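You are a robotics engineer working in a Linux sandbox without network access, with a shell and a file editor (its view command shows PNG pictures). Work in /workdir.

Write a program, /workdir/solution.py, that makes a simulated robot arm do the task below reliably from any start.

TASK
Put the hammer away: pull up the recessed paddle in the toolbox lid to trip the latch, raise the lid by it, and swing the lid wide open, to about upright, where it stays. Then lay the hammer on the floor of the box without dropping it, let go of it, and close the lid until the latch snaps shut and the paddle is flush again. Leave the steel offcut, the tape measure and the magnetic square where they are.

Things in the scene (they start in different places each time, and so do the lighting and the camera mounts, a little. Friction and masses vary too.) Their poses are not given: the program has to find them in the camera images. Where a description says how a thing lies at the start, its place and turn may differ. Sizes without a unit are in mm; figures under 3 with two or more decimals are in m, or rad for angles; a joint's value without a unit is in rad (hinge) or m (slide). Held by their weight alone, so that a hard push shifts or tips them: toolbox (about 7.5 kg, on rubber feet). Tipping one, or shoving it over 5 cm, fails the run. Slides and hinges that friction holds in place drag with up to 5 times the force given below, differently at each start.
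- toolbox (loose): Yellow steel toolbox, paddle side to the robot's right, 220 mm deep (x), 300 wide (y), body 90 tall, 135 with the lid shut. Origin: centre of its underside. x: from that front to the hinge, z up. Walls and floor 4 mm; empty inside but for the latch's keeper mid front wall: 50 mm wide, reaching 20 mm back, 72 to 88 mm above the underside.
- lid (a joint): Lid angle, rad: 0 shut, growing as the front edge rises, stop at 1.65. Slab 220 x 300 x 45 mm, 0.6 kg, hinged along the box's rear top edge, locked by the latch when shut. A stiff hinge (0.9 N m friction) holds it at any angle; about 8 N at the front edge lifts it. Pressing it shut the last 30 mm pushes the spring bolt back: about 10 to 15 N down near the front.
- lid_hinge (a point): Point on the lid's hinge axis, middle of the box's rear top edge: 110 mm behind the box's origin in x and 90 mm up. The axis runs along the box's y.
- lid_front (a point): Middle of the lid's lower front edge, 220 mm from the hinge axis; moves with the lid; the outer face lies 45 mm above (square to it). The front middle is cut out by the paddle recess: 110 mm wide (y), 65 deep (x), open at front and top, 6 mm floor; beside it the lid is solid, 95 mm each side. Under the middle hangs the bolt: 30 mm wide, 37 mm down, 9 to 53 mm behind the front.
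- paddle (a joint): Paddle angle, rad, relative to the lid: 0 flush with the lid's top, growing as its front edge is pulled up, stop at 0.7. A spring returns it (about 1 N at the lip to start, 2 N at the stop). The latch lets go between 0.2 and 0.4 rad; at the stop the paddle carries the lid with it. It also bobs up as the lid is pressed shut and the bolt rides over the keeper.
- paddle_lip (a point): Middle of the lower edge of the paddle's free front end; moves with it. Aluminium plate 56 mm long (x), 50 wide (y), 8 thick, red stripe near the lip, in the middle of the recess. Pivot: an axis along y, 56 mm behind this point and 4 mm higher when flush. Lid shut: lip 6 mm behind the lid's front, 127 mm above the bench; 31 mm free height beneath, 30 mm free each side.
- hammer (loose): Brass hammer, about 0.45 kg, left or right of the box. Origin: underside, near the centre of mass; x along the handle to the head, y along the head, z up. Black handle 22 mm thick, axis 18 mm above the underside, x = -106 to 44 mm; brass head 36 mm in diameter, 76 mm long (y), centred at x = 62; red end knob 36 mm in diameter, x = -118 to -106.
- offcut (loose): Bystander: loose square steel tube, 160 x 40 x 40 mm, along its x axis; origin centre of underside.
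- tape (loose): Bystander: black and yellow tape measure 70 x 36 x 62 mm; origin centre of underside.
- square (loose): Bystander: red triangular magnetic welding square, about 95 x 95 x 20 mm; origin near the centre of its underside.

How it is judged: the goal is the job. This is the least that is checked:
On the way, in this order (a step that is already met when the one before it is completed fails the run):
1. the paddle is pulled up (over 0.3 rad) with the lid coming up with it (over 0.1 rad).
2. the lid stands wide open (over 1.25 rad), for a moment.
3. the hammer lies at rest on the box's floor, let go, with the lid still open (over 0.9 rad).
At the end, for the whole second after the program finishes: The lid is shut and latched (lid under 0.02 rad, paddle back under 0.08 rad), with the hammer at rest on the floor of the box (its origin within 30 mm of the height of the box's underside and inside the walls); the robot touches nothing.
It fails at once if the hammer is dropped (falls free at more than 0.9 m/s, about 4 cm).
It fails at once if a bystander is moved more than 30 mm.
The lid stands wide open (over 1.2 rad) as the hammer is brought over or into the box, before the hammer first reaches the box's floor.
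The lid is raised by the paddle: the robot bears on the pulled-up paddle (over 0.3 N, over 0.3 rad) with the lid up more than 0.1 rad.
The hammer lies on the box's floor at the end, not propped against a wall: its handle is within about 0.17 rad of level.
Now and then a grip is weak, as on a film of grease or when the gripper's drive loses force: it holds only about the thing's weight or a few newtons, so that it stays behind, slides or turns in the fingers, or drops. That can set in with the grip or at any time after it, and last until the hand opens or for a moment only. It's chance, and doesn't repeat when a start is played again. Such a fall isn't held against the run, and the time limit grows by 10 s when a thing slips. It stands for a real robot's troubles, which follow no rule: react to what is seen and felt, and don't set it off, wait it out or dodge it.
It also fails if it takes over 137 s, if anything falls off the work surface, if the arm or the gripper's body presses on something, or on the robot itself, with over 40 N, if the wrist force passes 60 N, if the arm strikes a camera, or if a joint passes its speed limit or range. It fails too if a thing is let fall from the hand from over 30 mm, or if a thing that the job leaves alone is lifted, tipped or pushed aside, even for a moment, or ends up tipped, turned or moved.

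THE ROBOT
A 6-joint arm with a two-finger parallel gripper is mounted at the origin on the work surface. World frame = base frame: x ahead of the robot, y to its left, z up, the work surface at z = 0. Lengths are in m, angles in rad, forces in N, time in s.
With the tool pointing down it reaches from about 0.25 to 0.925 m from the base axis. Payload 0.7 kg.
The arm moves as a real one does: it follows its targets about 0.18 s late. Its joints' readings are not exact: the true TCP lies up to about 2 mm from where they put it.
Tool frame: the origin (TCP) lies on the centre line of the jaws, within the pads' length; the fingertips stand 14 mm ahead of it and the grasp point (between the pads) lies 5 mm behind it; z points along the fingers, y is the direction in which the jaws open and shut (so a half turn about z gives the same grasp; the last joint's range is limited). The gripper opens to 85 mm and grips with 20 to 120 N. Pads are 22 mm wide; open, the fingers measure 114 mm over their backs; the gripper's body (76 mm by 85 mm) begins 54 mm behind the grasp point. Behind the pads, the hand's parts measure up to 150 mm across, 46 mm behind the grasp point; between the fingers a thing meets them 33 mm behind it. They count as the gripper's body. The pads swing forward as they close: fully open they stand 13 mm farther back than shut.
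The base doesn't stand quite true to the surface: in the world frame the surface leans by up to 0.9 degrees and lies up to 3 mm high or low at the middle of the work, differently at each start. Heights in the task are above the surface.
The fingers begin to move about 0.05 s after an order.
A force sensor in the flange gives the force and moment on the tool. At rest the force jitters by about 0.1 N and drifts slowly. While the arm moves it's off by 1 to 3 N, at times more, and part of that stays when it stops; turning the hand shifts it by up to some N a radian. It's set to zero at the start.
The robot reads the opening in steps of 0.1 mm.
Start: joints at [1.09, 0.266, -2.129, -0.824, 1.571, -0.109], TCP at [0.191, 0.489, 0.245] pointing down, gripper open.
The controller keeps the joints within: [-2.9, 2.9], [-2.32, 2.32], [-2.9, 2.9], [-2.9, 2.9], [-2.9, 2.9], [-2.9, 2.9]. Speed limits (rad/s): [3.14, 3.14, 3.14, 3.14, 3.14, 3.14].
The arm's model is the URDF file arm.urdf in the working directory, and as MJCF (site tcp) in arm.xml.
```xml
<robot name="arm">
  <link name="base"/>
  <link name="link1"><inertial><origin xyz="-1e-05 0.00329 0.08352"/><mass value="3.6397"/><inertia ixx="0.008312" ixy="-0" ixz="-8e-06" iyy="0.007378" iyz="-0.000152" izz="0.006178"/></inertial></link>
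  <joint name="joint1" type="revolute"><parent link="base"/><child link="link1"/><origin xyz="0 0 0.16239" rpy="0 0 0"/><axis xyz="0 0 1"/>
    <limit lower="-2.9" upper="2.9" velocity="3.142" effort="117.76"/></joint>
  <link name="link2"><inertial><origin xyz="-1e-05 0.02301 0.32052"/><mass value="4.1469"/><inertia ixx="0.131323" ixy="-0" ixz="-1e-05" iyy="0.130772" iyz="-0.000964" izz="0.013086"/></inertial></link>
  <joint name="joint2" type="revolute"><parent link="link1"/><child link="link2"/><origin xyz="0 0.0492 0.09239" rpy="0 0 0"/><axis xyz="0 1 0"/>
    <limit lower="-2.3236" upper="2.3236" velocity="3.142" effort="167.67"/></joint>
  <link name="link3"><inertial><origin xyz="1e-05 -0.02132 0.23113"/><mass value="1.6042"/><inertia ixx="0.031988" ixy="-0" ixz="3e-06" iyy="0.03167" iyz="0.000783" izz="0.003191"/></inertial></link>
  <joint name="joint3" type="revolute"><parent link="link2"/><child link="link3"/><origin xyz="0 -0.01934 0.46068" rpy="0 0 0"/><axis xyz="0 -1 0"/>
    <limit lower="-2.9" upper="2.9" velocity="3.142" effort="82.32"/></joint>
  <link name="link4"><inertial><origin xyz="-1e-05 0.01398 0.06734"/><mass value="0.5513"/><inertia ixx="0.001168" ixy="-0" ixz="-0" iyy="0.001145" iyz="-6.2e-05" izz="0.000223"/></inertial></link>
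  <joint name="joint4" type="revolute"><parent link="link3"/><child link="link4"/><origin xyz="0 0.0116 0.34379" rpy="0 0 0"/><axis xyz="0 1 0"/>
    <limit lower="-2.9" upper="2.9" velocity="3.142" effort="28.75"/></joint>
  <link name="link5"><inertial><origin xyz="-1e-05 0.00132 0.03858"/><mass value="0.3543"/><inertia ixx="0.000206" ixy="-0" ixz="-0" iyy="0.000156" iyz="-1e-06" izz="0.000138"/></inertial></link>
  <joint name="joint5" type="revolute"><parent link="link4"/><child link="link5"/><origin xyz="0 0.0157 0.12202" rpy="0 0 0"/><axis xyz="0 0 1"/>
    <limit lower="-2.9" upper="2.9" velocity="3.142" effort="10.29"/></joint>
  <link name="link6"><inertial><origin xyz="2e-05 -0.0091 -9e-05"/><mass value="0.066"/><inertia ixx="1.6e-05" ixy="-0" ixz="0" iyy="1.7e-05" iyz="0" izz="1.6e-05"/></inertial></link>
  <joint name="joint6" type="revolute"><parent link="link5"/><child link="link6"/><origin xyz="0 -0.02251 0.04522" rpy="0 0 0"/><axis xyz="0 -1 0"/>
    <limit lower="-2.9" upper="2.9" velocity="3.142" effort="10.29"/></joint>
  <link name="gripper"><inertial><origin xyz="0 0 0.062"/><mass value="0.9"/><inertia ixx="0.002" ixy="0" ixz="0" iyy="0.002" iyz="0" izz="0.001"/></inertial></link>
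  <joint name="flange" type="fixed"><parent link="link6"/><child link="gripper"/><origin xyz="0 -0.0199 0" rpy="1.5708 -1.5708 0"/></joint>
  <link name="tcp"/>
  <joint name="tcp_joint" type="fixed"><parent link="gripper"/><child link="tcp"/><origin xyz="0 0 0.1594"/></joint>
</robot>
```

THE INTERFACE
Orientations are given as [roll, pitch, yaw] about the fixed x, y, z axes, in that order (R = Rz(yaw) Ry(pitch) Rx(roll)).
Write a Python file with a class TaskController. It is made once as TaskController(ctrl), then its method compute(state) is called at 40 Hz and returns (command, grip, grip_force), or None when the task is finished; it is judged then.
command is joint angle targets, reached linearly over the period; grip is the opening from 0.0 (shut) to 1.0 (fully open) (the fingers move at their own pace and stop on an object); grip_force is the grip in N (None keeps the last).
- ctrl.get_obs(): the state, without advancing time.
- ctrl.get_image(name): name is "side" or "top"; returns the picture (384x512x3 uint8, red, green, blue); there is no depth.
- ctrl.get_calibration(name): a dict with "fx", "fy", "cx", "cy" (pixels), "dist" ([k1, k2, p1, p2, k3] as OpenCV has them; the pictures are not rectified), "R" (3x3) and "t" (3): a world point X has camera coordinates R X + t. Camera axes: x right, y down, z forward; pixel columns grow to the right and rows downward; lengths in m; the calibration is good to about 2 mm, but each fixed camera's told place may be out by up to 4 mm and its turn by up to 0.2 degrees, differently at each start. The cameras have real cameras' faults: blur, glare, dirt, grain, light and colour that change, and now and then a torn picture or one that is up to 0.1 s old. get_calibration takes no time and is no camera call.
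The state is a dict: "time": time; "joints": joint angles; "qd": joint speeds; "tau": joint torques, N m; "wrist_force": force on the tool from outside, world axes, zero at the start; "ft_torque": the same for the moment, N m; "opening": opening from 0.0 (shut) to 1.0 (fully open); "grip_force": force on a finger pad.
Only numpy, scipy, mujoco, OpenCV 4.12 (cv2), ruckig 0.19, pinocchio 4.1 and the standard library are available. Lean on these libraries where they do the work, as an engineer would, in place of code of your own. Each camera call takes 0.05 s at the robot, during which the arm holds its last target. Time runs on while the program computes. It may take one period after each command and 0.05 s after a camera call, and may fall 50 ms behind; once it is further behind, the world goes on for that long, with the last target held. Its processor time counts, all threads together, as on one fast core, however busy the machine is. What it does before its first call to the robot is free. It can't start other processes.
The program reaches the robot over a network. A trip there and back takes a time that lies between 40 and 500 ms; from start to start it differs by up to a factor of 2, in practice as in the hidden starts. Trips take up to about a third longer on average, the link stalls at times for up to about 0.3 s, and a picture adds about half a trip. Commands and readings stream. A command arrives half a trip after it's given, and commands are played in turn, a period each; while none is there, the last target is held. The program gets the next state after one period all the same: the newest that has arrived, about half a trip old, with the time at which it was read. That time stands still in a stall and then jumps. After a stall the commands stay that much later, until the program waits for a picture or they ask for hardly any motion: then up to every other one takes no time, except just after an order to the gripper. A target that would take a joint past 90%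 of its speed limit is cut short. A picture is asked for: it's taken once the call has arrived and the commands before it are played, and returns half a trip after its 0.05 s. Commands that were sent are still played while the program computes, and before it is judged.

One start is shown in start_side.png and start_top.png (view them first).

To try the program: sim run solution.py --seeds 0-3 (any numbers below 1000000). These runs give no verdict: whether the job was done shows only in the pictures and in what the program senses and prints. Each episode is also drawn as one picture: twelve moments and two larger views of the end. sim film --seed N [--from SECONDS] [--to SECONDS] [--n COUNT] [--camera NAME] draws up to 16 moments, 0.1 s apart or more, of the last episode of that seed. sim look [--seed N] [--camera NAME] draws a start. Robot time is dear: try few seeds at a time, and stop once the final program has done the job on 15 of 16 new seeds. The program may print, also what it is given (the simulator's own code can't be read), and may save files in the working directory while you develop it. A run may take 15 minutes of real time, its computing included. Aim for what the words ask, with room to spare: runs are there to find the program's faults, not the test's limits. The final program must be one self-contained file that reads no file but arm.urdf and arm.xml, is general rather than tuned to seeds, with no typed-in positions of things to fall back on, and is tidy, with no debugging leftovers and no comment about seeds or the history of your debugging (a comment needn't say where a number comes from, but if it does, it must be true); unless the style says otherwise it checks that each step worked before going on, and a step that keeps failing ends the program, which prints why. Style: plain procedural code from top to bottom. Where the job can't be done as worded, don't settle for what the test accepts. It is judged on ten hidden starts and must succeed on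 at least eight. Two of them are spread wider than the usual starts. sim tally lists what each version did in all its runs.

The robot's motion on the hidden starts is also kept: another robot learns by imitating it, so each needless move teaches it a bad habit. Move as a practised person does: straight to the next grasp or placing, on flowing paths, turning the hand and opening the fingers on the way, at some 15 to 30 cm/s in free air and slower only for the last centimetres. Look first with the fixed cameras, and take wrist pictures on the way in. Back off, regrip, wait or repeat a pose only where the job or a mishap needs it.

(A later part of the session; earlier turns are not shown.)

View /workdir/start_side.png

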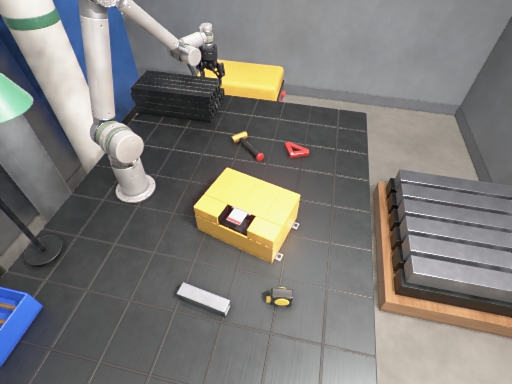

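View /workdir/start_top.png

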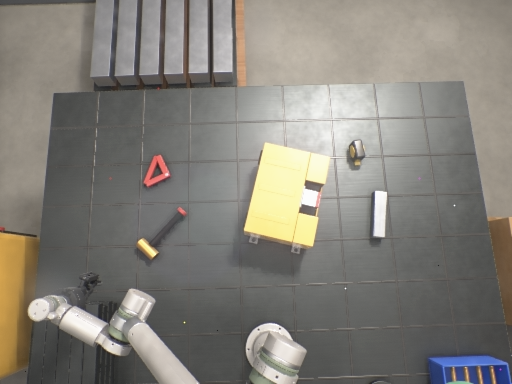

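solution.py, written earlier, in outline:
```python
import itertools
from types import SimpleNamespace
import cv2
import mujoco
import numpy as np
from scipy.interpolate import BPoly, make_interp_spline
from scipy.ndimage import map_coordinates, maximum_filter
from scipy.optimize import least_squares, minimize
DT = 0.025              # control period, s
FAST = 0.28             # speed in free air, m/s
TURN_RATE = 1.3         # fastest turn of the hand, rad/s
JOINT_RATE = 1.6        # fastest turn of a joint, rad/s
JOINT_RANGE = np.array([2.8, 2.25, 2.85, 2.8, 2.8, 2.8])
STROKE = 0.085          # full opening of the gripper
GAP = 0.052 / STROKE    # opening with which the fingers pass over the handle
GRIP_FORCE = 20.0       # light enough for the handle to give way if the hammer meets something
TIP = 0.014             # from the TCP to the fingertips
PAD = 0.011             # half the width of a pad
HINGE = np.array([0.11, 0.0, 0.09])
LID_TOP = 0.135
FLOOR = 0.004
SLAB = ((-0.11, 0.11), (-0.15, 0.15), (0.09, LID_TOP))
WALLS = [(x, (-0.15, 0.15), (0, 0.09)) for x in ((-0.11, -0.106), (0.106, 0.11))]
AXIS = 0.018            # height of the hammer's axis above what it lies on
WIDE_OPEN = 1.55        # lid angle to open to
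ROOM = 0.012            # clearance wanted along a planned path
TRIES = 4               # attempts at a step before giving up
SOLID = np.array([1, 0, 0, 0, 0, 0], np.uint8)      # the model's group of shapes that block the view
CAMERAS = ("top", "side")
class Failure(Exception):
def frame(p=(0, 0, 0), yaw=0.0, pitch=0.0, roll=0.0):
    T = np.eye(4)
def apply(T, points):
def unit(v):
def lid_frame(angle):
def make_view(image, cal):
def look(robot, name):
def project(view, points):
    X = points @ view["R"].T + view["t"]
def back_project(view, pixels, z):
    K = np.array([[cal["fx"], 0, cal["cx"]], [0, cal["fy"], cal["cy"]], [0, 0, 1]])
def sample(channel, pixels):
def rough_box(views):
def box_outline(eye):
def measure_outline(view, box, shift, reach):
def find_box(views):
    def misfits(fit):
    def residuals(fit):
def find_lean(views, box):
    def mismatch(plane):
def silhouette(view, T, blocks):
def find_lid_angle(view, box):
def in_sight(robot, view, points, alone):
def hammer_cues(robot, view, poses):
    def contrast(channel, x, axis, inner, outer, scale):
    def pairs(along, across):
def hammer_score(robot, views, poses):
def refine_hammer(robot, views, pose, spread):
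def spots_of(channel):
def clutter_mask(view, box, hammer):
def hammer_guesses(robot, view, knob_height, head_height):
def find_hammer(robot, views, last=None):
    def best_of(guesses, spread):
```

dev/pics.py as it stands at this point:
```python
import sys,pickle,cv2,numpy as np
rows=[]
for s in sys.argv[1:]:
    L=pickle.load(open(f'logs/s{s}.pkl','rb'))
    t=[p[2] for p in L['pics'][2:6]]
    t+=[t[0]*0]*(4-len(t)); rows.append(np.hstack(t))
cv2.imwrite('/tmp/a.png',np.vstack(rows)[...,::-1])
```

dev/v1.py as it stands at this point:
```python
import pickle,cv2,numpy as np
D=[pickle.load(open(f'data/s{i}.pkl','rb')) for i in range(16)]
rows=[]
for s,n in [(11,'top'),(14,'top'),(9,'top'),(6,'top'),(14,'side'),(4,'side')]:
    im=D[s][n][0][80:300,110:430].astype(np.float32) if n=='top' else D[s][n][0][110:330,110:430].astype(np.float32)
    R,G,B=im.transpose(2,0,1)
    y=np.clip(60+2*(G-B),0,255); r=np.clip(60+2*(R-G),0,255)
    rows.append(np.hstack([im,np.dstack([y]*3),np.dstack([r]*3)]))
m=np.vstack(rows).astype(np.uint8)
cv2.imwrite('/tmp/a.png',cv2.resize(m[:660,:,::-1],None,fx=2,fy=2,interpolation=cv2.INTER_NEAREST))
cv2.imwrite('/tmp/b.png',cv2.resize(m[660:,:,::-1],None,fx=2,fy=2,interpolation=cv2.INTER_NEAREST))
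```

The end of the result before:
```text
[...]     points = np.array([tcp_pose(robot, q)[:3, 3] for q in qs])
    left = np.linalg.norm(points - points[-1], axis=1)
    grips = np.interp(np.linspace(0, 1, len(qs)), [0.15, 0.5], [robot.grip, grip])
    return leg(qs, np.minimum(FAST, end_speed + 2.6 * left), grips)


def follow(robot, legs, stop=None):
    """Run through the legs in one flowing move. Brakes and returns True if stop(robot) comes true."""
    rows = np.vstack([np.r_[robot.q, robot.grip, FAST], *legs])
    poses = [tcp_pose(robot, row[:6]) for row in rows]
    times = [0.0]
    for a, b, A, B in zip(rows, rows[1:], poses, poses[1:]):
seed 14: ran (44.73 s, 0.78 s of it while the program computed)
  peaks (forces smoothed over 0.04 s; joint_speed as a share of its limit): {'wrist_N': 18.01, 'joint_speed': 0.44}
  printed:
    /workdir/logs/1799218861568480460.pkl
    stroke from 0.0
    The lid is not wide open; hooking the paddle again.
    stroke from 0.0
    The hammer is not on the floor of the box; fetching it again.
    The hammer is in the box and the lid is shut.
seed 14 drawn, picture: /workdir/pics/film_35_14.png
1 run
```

```bash
cd /workdir; sim run solution.py --seeds 100-107
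```

```text
seed 100: ran (31.62 s, 0.4 s of it while the program computed)
  peaks (forces smoothed over 0.04 s; joint_speed as a share of its limit): {'wrist_N': 28.74, 'joint_speed': 0.37}
  printed:
    The hammer is in the box and the lid is shut.
seed 101: ran (30.53 s, 0.36 s of it while the program computed)
  peaks (forces smoothed over 0.04 s; joint_speed as a share of its limit): {'wrist_N': 25.01, 'joint_speed': 0.33}
  printed:
    The hammer is in the box and the lid is shut.
seed 102: ran (29.33 s, 0.43 s of it while the program computed)
  peaks (forces smoothed over 0.04 s; joint_speed as a share of its limit): {'wrist_N': 26.98, 'joint_speed': 0.41}
  printed:
    The hammer is in the box and the lid is shut.
seed 103: ran (29.68 s, 0.41 s of it while the program computed)
  peaks (forces smoothed over 0.04 s; joint_speed as a share of its limit): {'wrist_N': 25.33, 'joint_speed': 0.49}
  printed:
    The hammer is in the box and the lid is shut.
seed 104: ran (32.54 s, 0.31 s of it while the program computed)
  peaks (forces smoothed over 0.04 s; joint_speed as a share of its limit): {'wrist_N': 31.38, 'joint_speed': 0.33}
  printed:
    The hammer is in the box and the lid is shut.
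seed 105: ran (29.66 s, 0.43 s of it while the program computed)
  peaks (forces smoothed over 0.04 s; joint_speed as a share of its limit): {'wrist_N': 24.46, 'joint_speed': 0.27}
  printed:
    The hammer is in the box and the lid is shut.
seed 106: ran (32.55 s, 0.31 s of it while the program computed)
  peaks (forces smoothed over 0.04 s; joint_speed as a share of its limit): {'wrist_N': 25.84, 'joint_speed': 0.28}
  printed:
    The hammer is in the box and the lid is shut.
seed 107: ran (28.68 s, 0.23 s of it while the program computed)
  peaks (forces smoothed over 0.04 s; joint_speed as a share of its limit): {'wrist_N': 26.43, 'joint_speed': 0.34}
  printed:
    The hammer is in the box and the lid is shut.
seed 100 drawn, picture: /workdir/pics/film_43_100.png
seed 101 drawn, picture: /workdir/pics/film_43_101.png
seed 102 drawn, picture: /workdir/pics/film_43_102.png
seed 103 drawn, picture: /workdir/pics/film_43_103.png
seed 104 drawn, picture: /workdir/pics/film_43_104.png
seed 105 drawn, picture: /workdir/pics/film_43_105.png
seed 106 drawn, picture: /workdir/pics/film_43_106.png
seed 107 drawn, picture: /workdir/pics/film_43_107.png
8 run
```

```bash
cd /workdir; cat > dev/sheet.py <<'E'
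import sys,cv2,glob,numpy as np
rows=[]
for s in sys.argv[1:]:
    im=cv2.imread(sorted(glob.glob(f'pics/film_*_{s}.png'))[-1])
    t=lambda k:im[225*(k//4):225*(k//4+1),300*(k%4):300*(k%4+1)][20:215,70:230]
    tiles=[cv2.resize(t(k),(240,292),interpolation=cv2.INTER_CUBIC) for k in (0,3,7,8,9)]
    end=im[675:,600:][90:382,170:490]; top=cv2.resize(im[675:,:600][70:400,100:520],(372,292))
    row=np.hstack(tiles+[end,top]); cv2.putText(row,s,(5,20),0,.7,(0,255,255),2); rows.append(row)
cv2.imwrite('/tmp/a.png',np.vstack(rows[:4])); cv2.imwrite('/tmp/b.png',np.vstack(rows[4:]))
E
python dev/sheet.py 100 101 102 103 104 105 106 107
```

View /tmp/a.png

View /tmp/b.png

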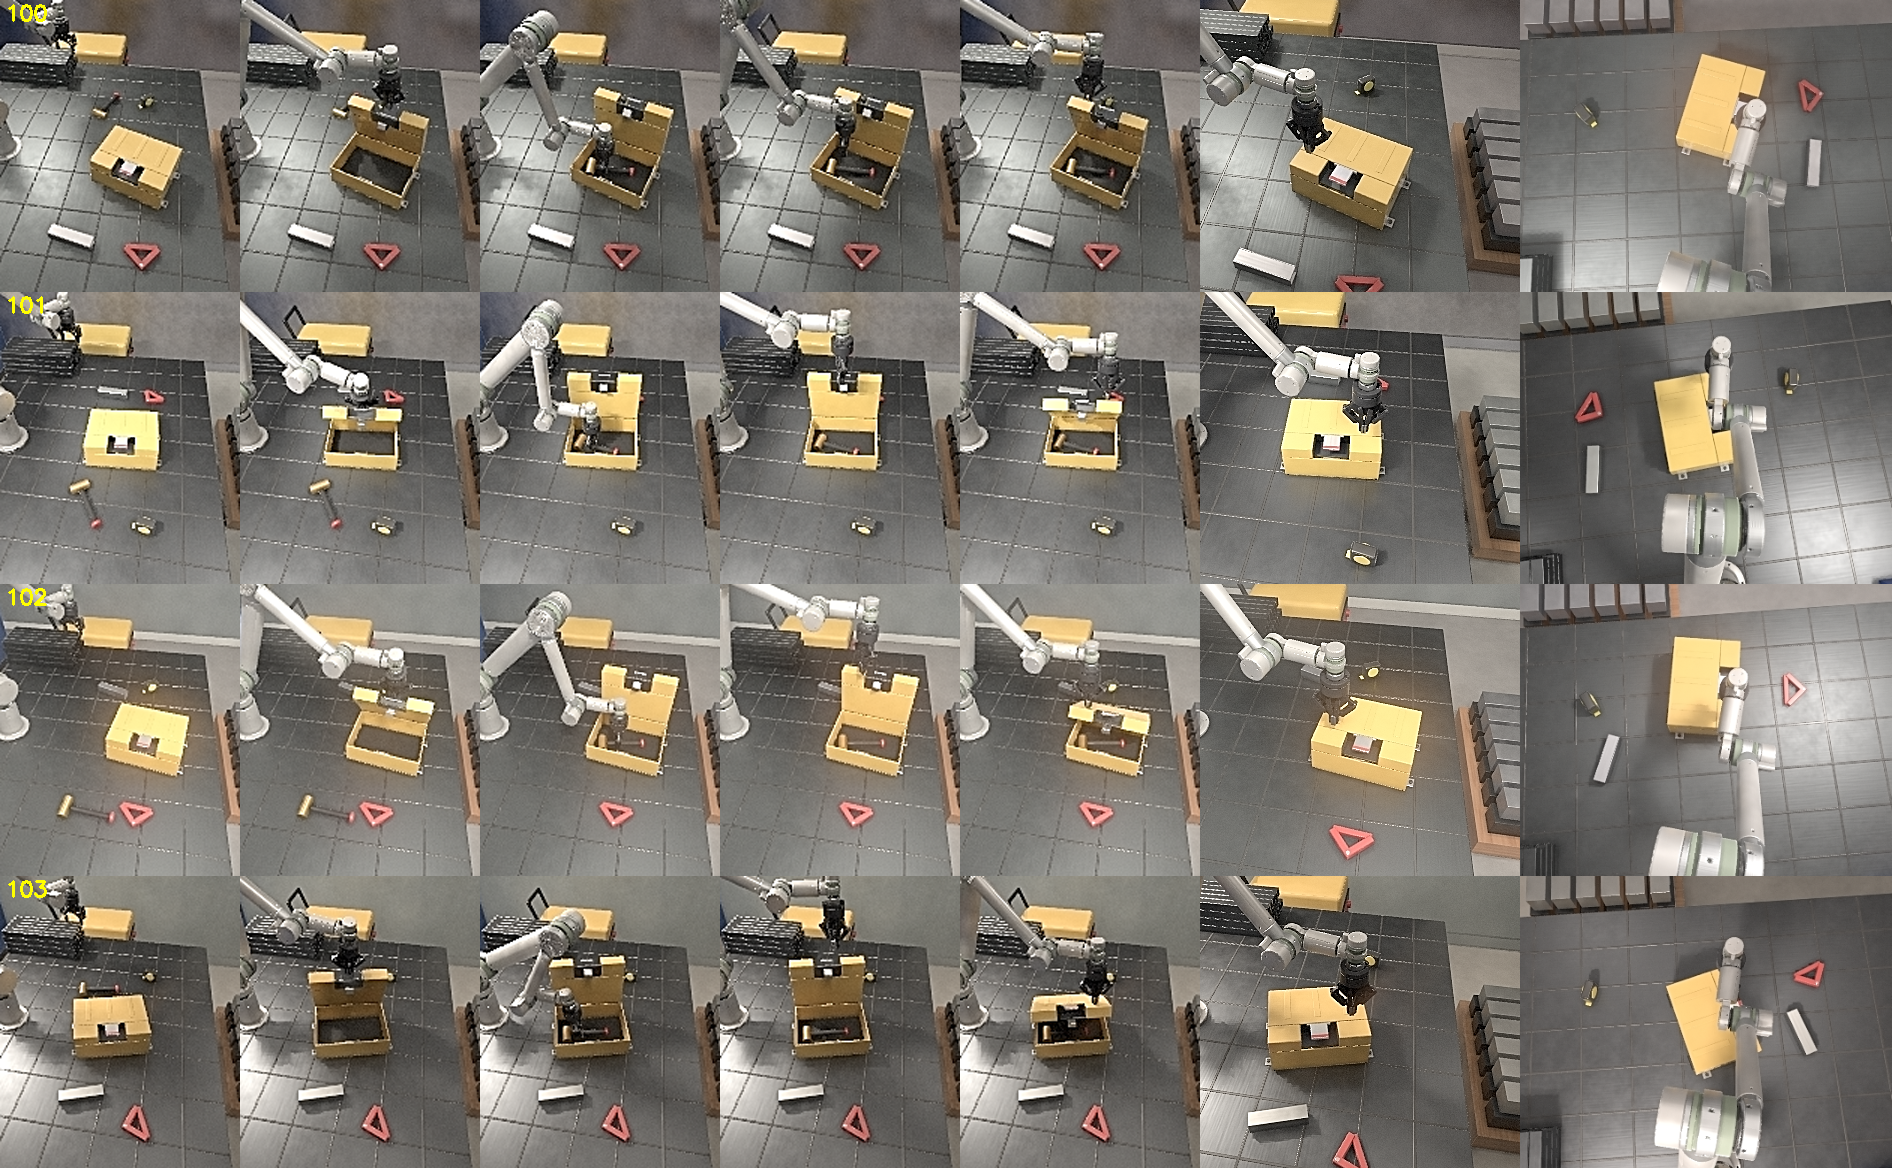

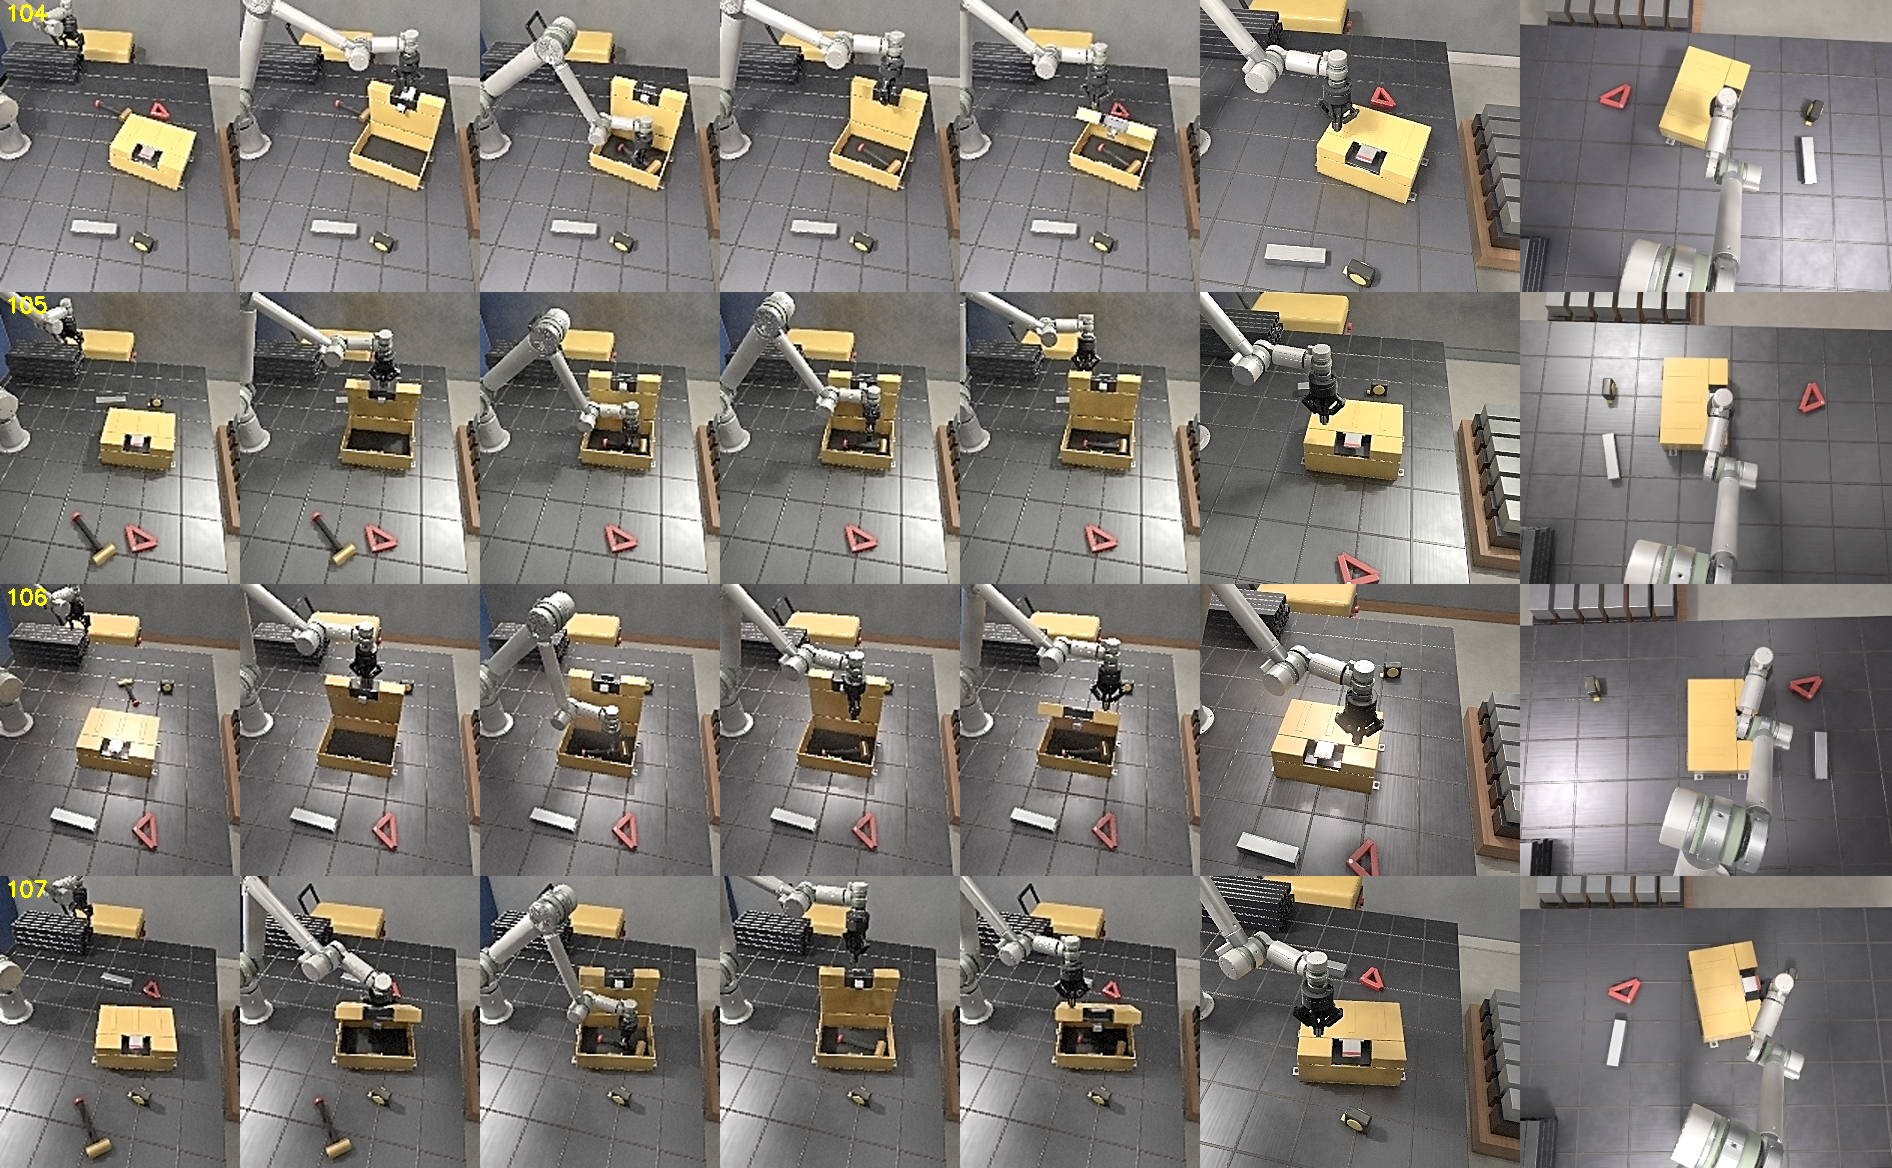

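```bash
cd /workdir; sim run solution.py --seeds 108-115 | grep -v drawn; python dev/sheet.py 108 109 110 111 112 113 114 115
```

View /tmp/a.png

View /tmp/b.png

```text
seed 108: ran (28.02 s, 0.26 s of it while the program computed)
  peaks (forces smoothed over 0.04 s; joint_speed as a share of its limit): {'wrist_N': 20.17, 'joint_speed': 0.37}
  printed:
    The hammer is in the box and the lid is shut.
seed 109: ran (30.6 s, 0.38 s of it while the program computed)
  peaks (forces smoothed over 0.04 s; joint_speed as a share of its limit): {'wrist_N': 27.8, 'joint_speed': 0.36}
  printed:
    The hammer is in the box and the lid is shut.
seed 110: ran (30.91 s, 0.31 s of it while the program computed)
  peaks (forces smoothed over 0.04 s; joint_speed as a share of its limit): {'wrist_N': 29.58, 'joint_speed': 0.33}
  printed:
    The hammer is in the box and the lid is shut.
seed 111: ran (30.29 s, 0.39 s of it while the program computed)
  peaks (forces smoothed over 0.04 s; joint_speed as a share of its limit): {'wrist_N': 30.34, 'joint_speed': 0.36}
  printed:
    The hammer is in the box and the lid is shut.
seed 112: ran (29.12 s, 0.26 s of it while the program computed)
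  peaks (forces smoothed over 0.04 s; joint_speed as a share of its limit): {'wrist_N': 23.24, 'joint_speed': 0.38}
  printed:
    The hammer is in the box and the lid is shut.
seed 113: ran (28.02 s, 0.25 s of it while the program computed)
  peaks (forces smoothed over 0.04 s; joint_speed as a share of its limit): {'wrist_N': 26.71, 'joint_speed': 0.28}
  printed:
    The hammer is in the box and the lid is shut.
seed 114: ran (29.43 s, 0.33 s of it while the program computed)
  peaks (forces smoothed over 0.04 s; joint_speed as a share of its limit): {'wrist_N': 26.46, 'joint_speed': 0.42}
  printed:
    The hammer is in the box and the lid is shut.
seed 115: ran (30.72 s, 0.32 s of it while the program computed)
  peaks (forces smoothed over 0.04 s; joint_speed as a share of its limit): {'wrist_N': 25.23, 'joint_speed': 0.29}
  printed:
    The hammer is in the box and the lid is shut.
8 run
```

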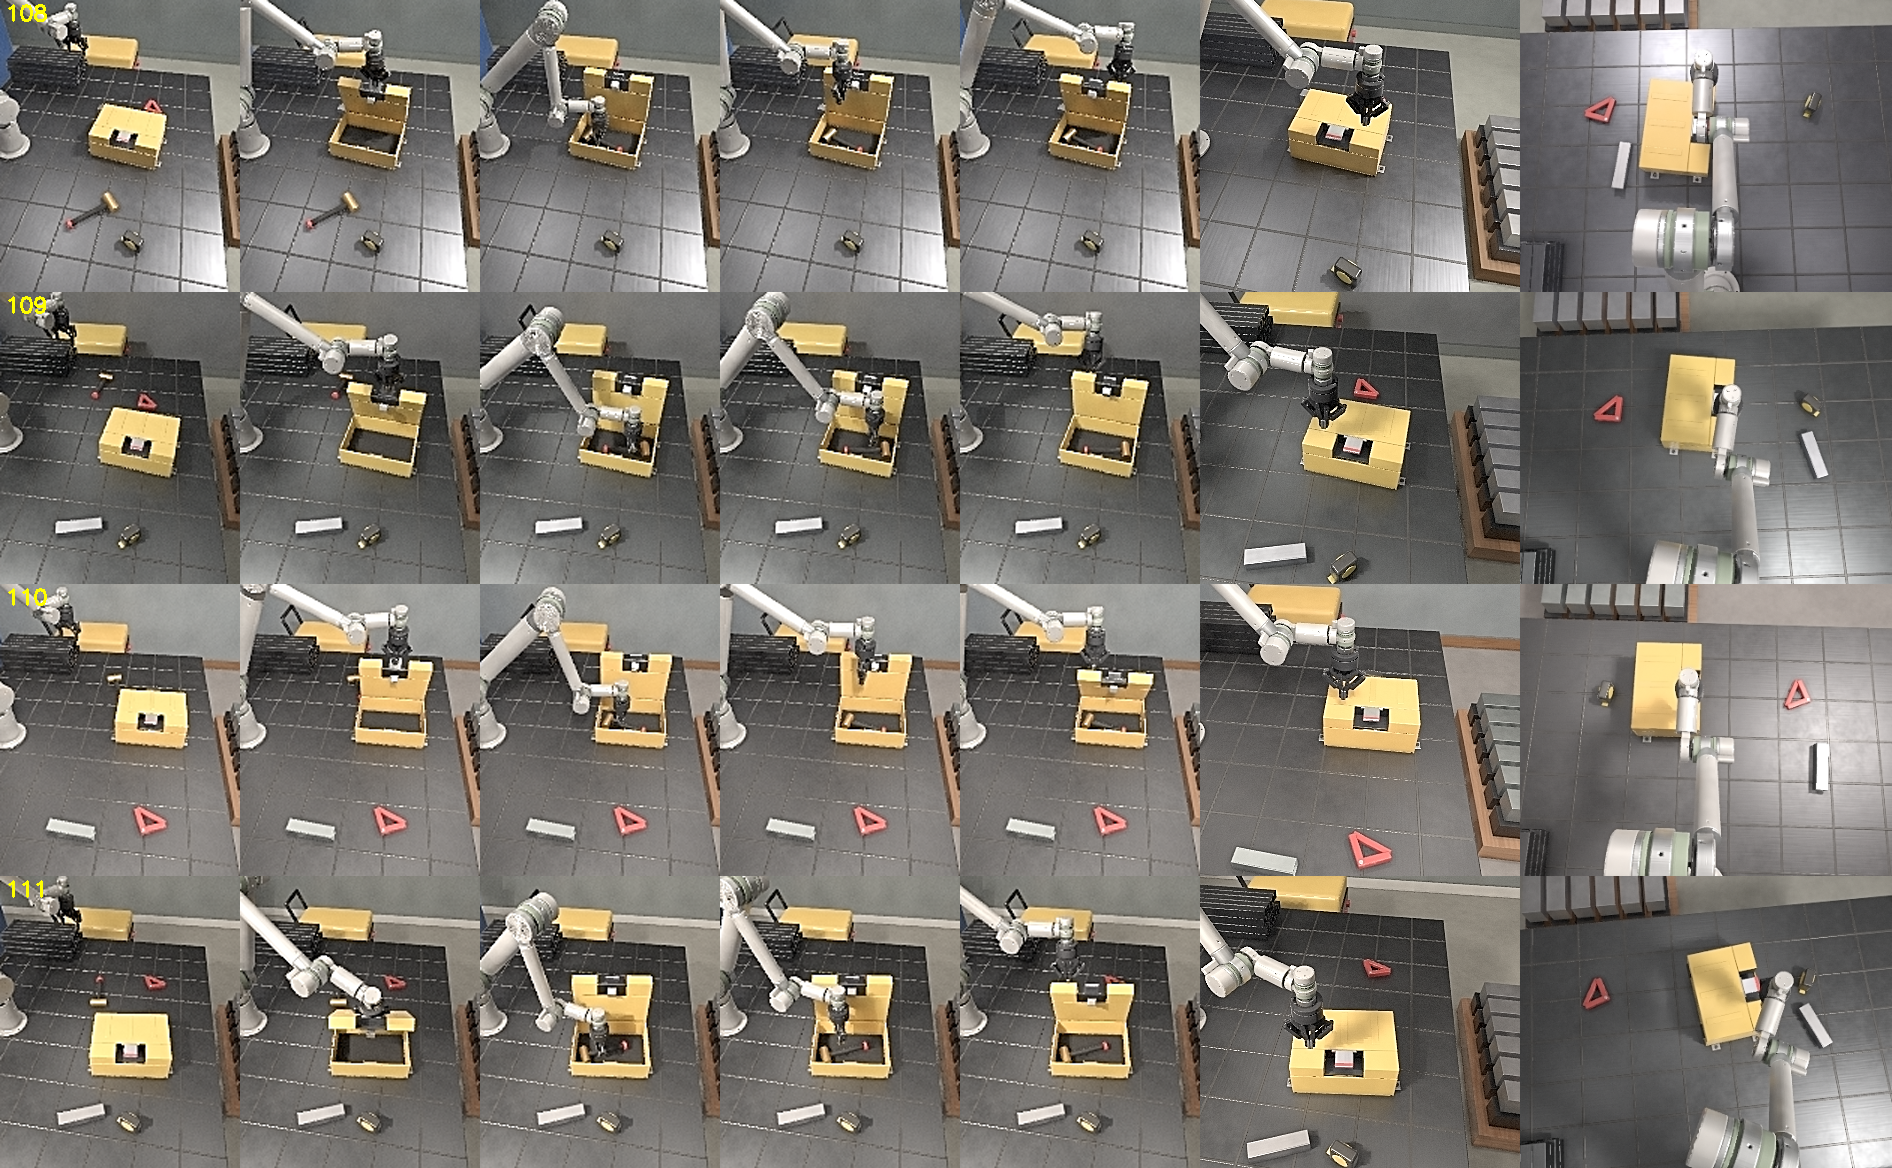

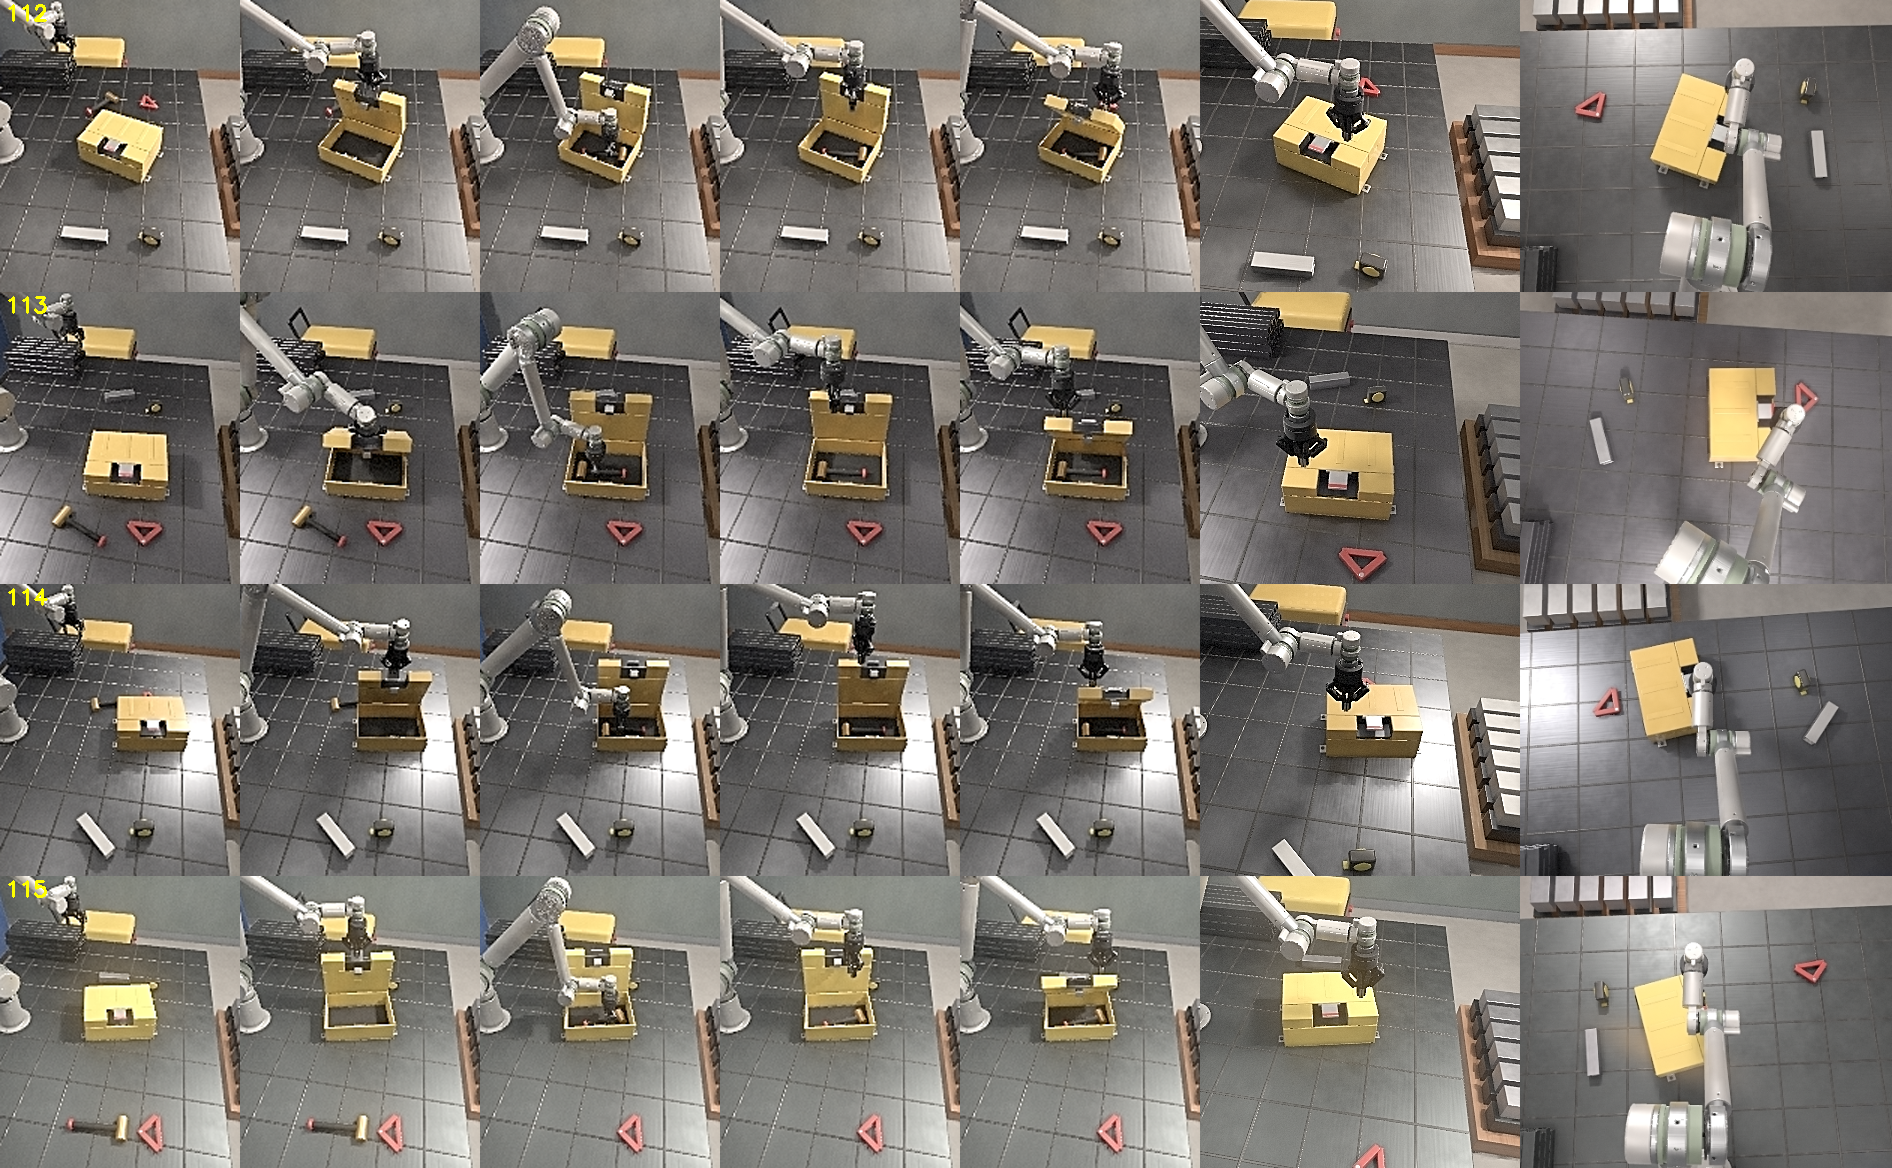

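```bash
cd /workdir; python - <<'E'
import pickle,sys; sys.path.insert(0,'.')
from solution import *
T=[]
for s in (1,2):
    L=pickle.load(open(f'logs/s{s}.pkl','rb')); P=[p for p in L['pics'] if p[1]=='side']
    for p in (P[0],P[-1]):
        c=project(make_view(p[2],p[3]),apply(L['box'],[-.1,0,.11]))
        T.append(cv2.resize(cv2.getRectSubPix(p[2],(64,56),tuple(map(float,c))),None,fx=7,fy=7,interpolation=cv2.INTER_CUBIC))
cv2.imwrite('/tmp/a.png',np.hstack(T)[...,::-1])
E
sim tally; grep -n "print\|seed\|open(" solution.py; wc -l solution.py; rm -rf __pycache__
```

View /tmp/a.png

```text
version 1, dev/cap.py: 16 runs, on seeds 0-15; peak wrist force 0 N, highest fall 0 mm, largest shift of a thing to be left alone 0 mm
version 2, dev/logged.py: 1 runs, on seeds 0; peak wrist force 60 N, highest fall 0 mm, largest shift of a thing to be left alone 0 mm
version 3, dev/logged.py: 2 runs, on seeds 1-2; peak wrist force 39 N, highest fall 4 mm, largest shift of a thing to be left alone 0 mm
version 4, dev/logged.py: 4 runs, on seeds 5-8; peak wrist force 30 N, highest fall 0 mm, largest shift of a thing to be left alone 0 mm
version 5, dev/hacked.py: 1 runs, on seeds 9; peak wrist force 25 N, highest fall 0 mm, largest shift of a thing to be left alone 0 mm
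version 6, dev/hacked.py: 1 runs, on seeds 3; peak wrist force 12 N, highest fall 0 mm, largest shift of a thing to be left alone 0 mm
version 7, dev/hacked.py: 1 runs, on seeds 3; peak wrist force 29 N, highest fall 0 mm, largest shift of a thing to be left alone 0 mm
version 8, dev/logged.py: 8 runs, on seeds 20-27; peak wrist force 35 N, highest fall 1 mm, largest shift of a thing to be left alone 0 mm
version 9, dev/hacked.py: 1 runs, on seeds 14; peak wrist force 18 N, highest fall 5 mm, largest shift of a thing to be left alone 0 mm
version 10, solution.py as it stands: 16 runs, on seeds 100-115; peak wrist force 31 N, highest fall 0 mm, largest shift of a thing to be left alone 0 mm
658:        print("The lid is not wide open; hooking the paddle again.")
800:        print("The hammer is not on the floor of the box; fetching it again.")
833:    print("The hammer is in the box and the lid is shut.")
853:            print(f"Stopped: {failure}.")
855 solution.py
```

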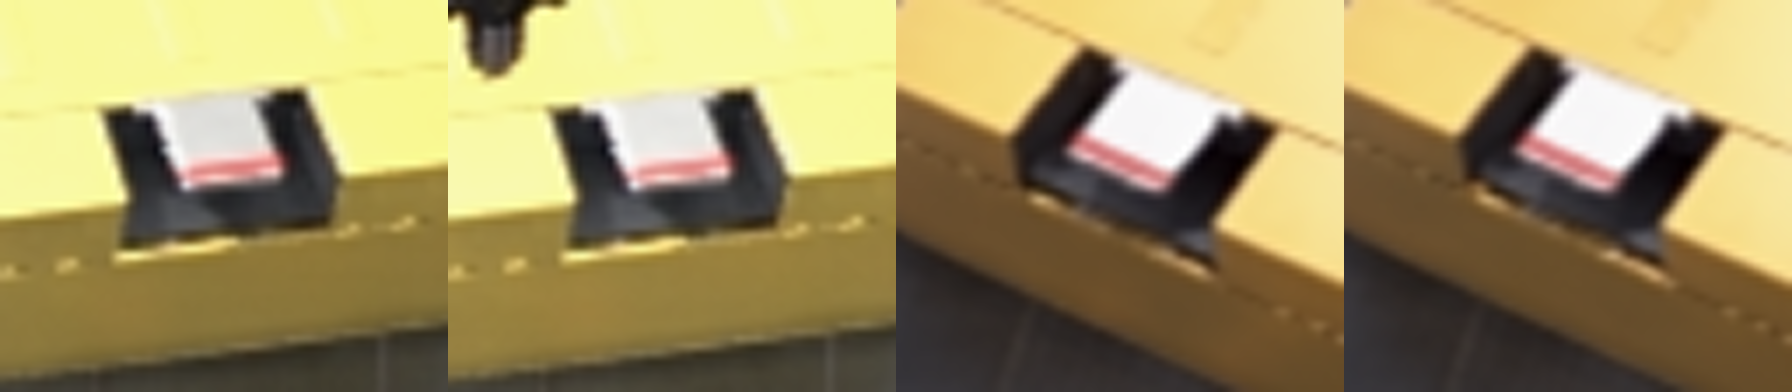

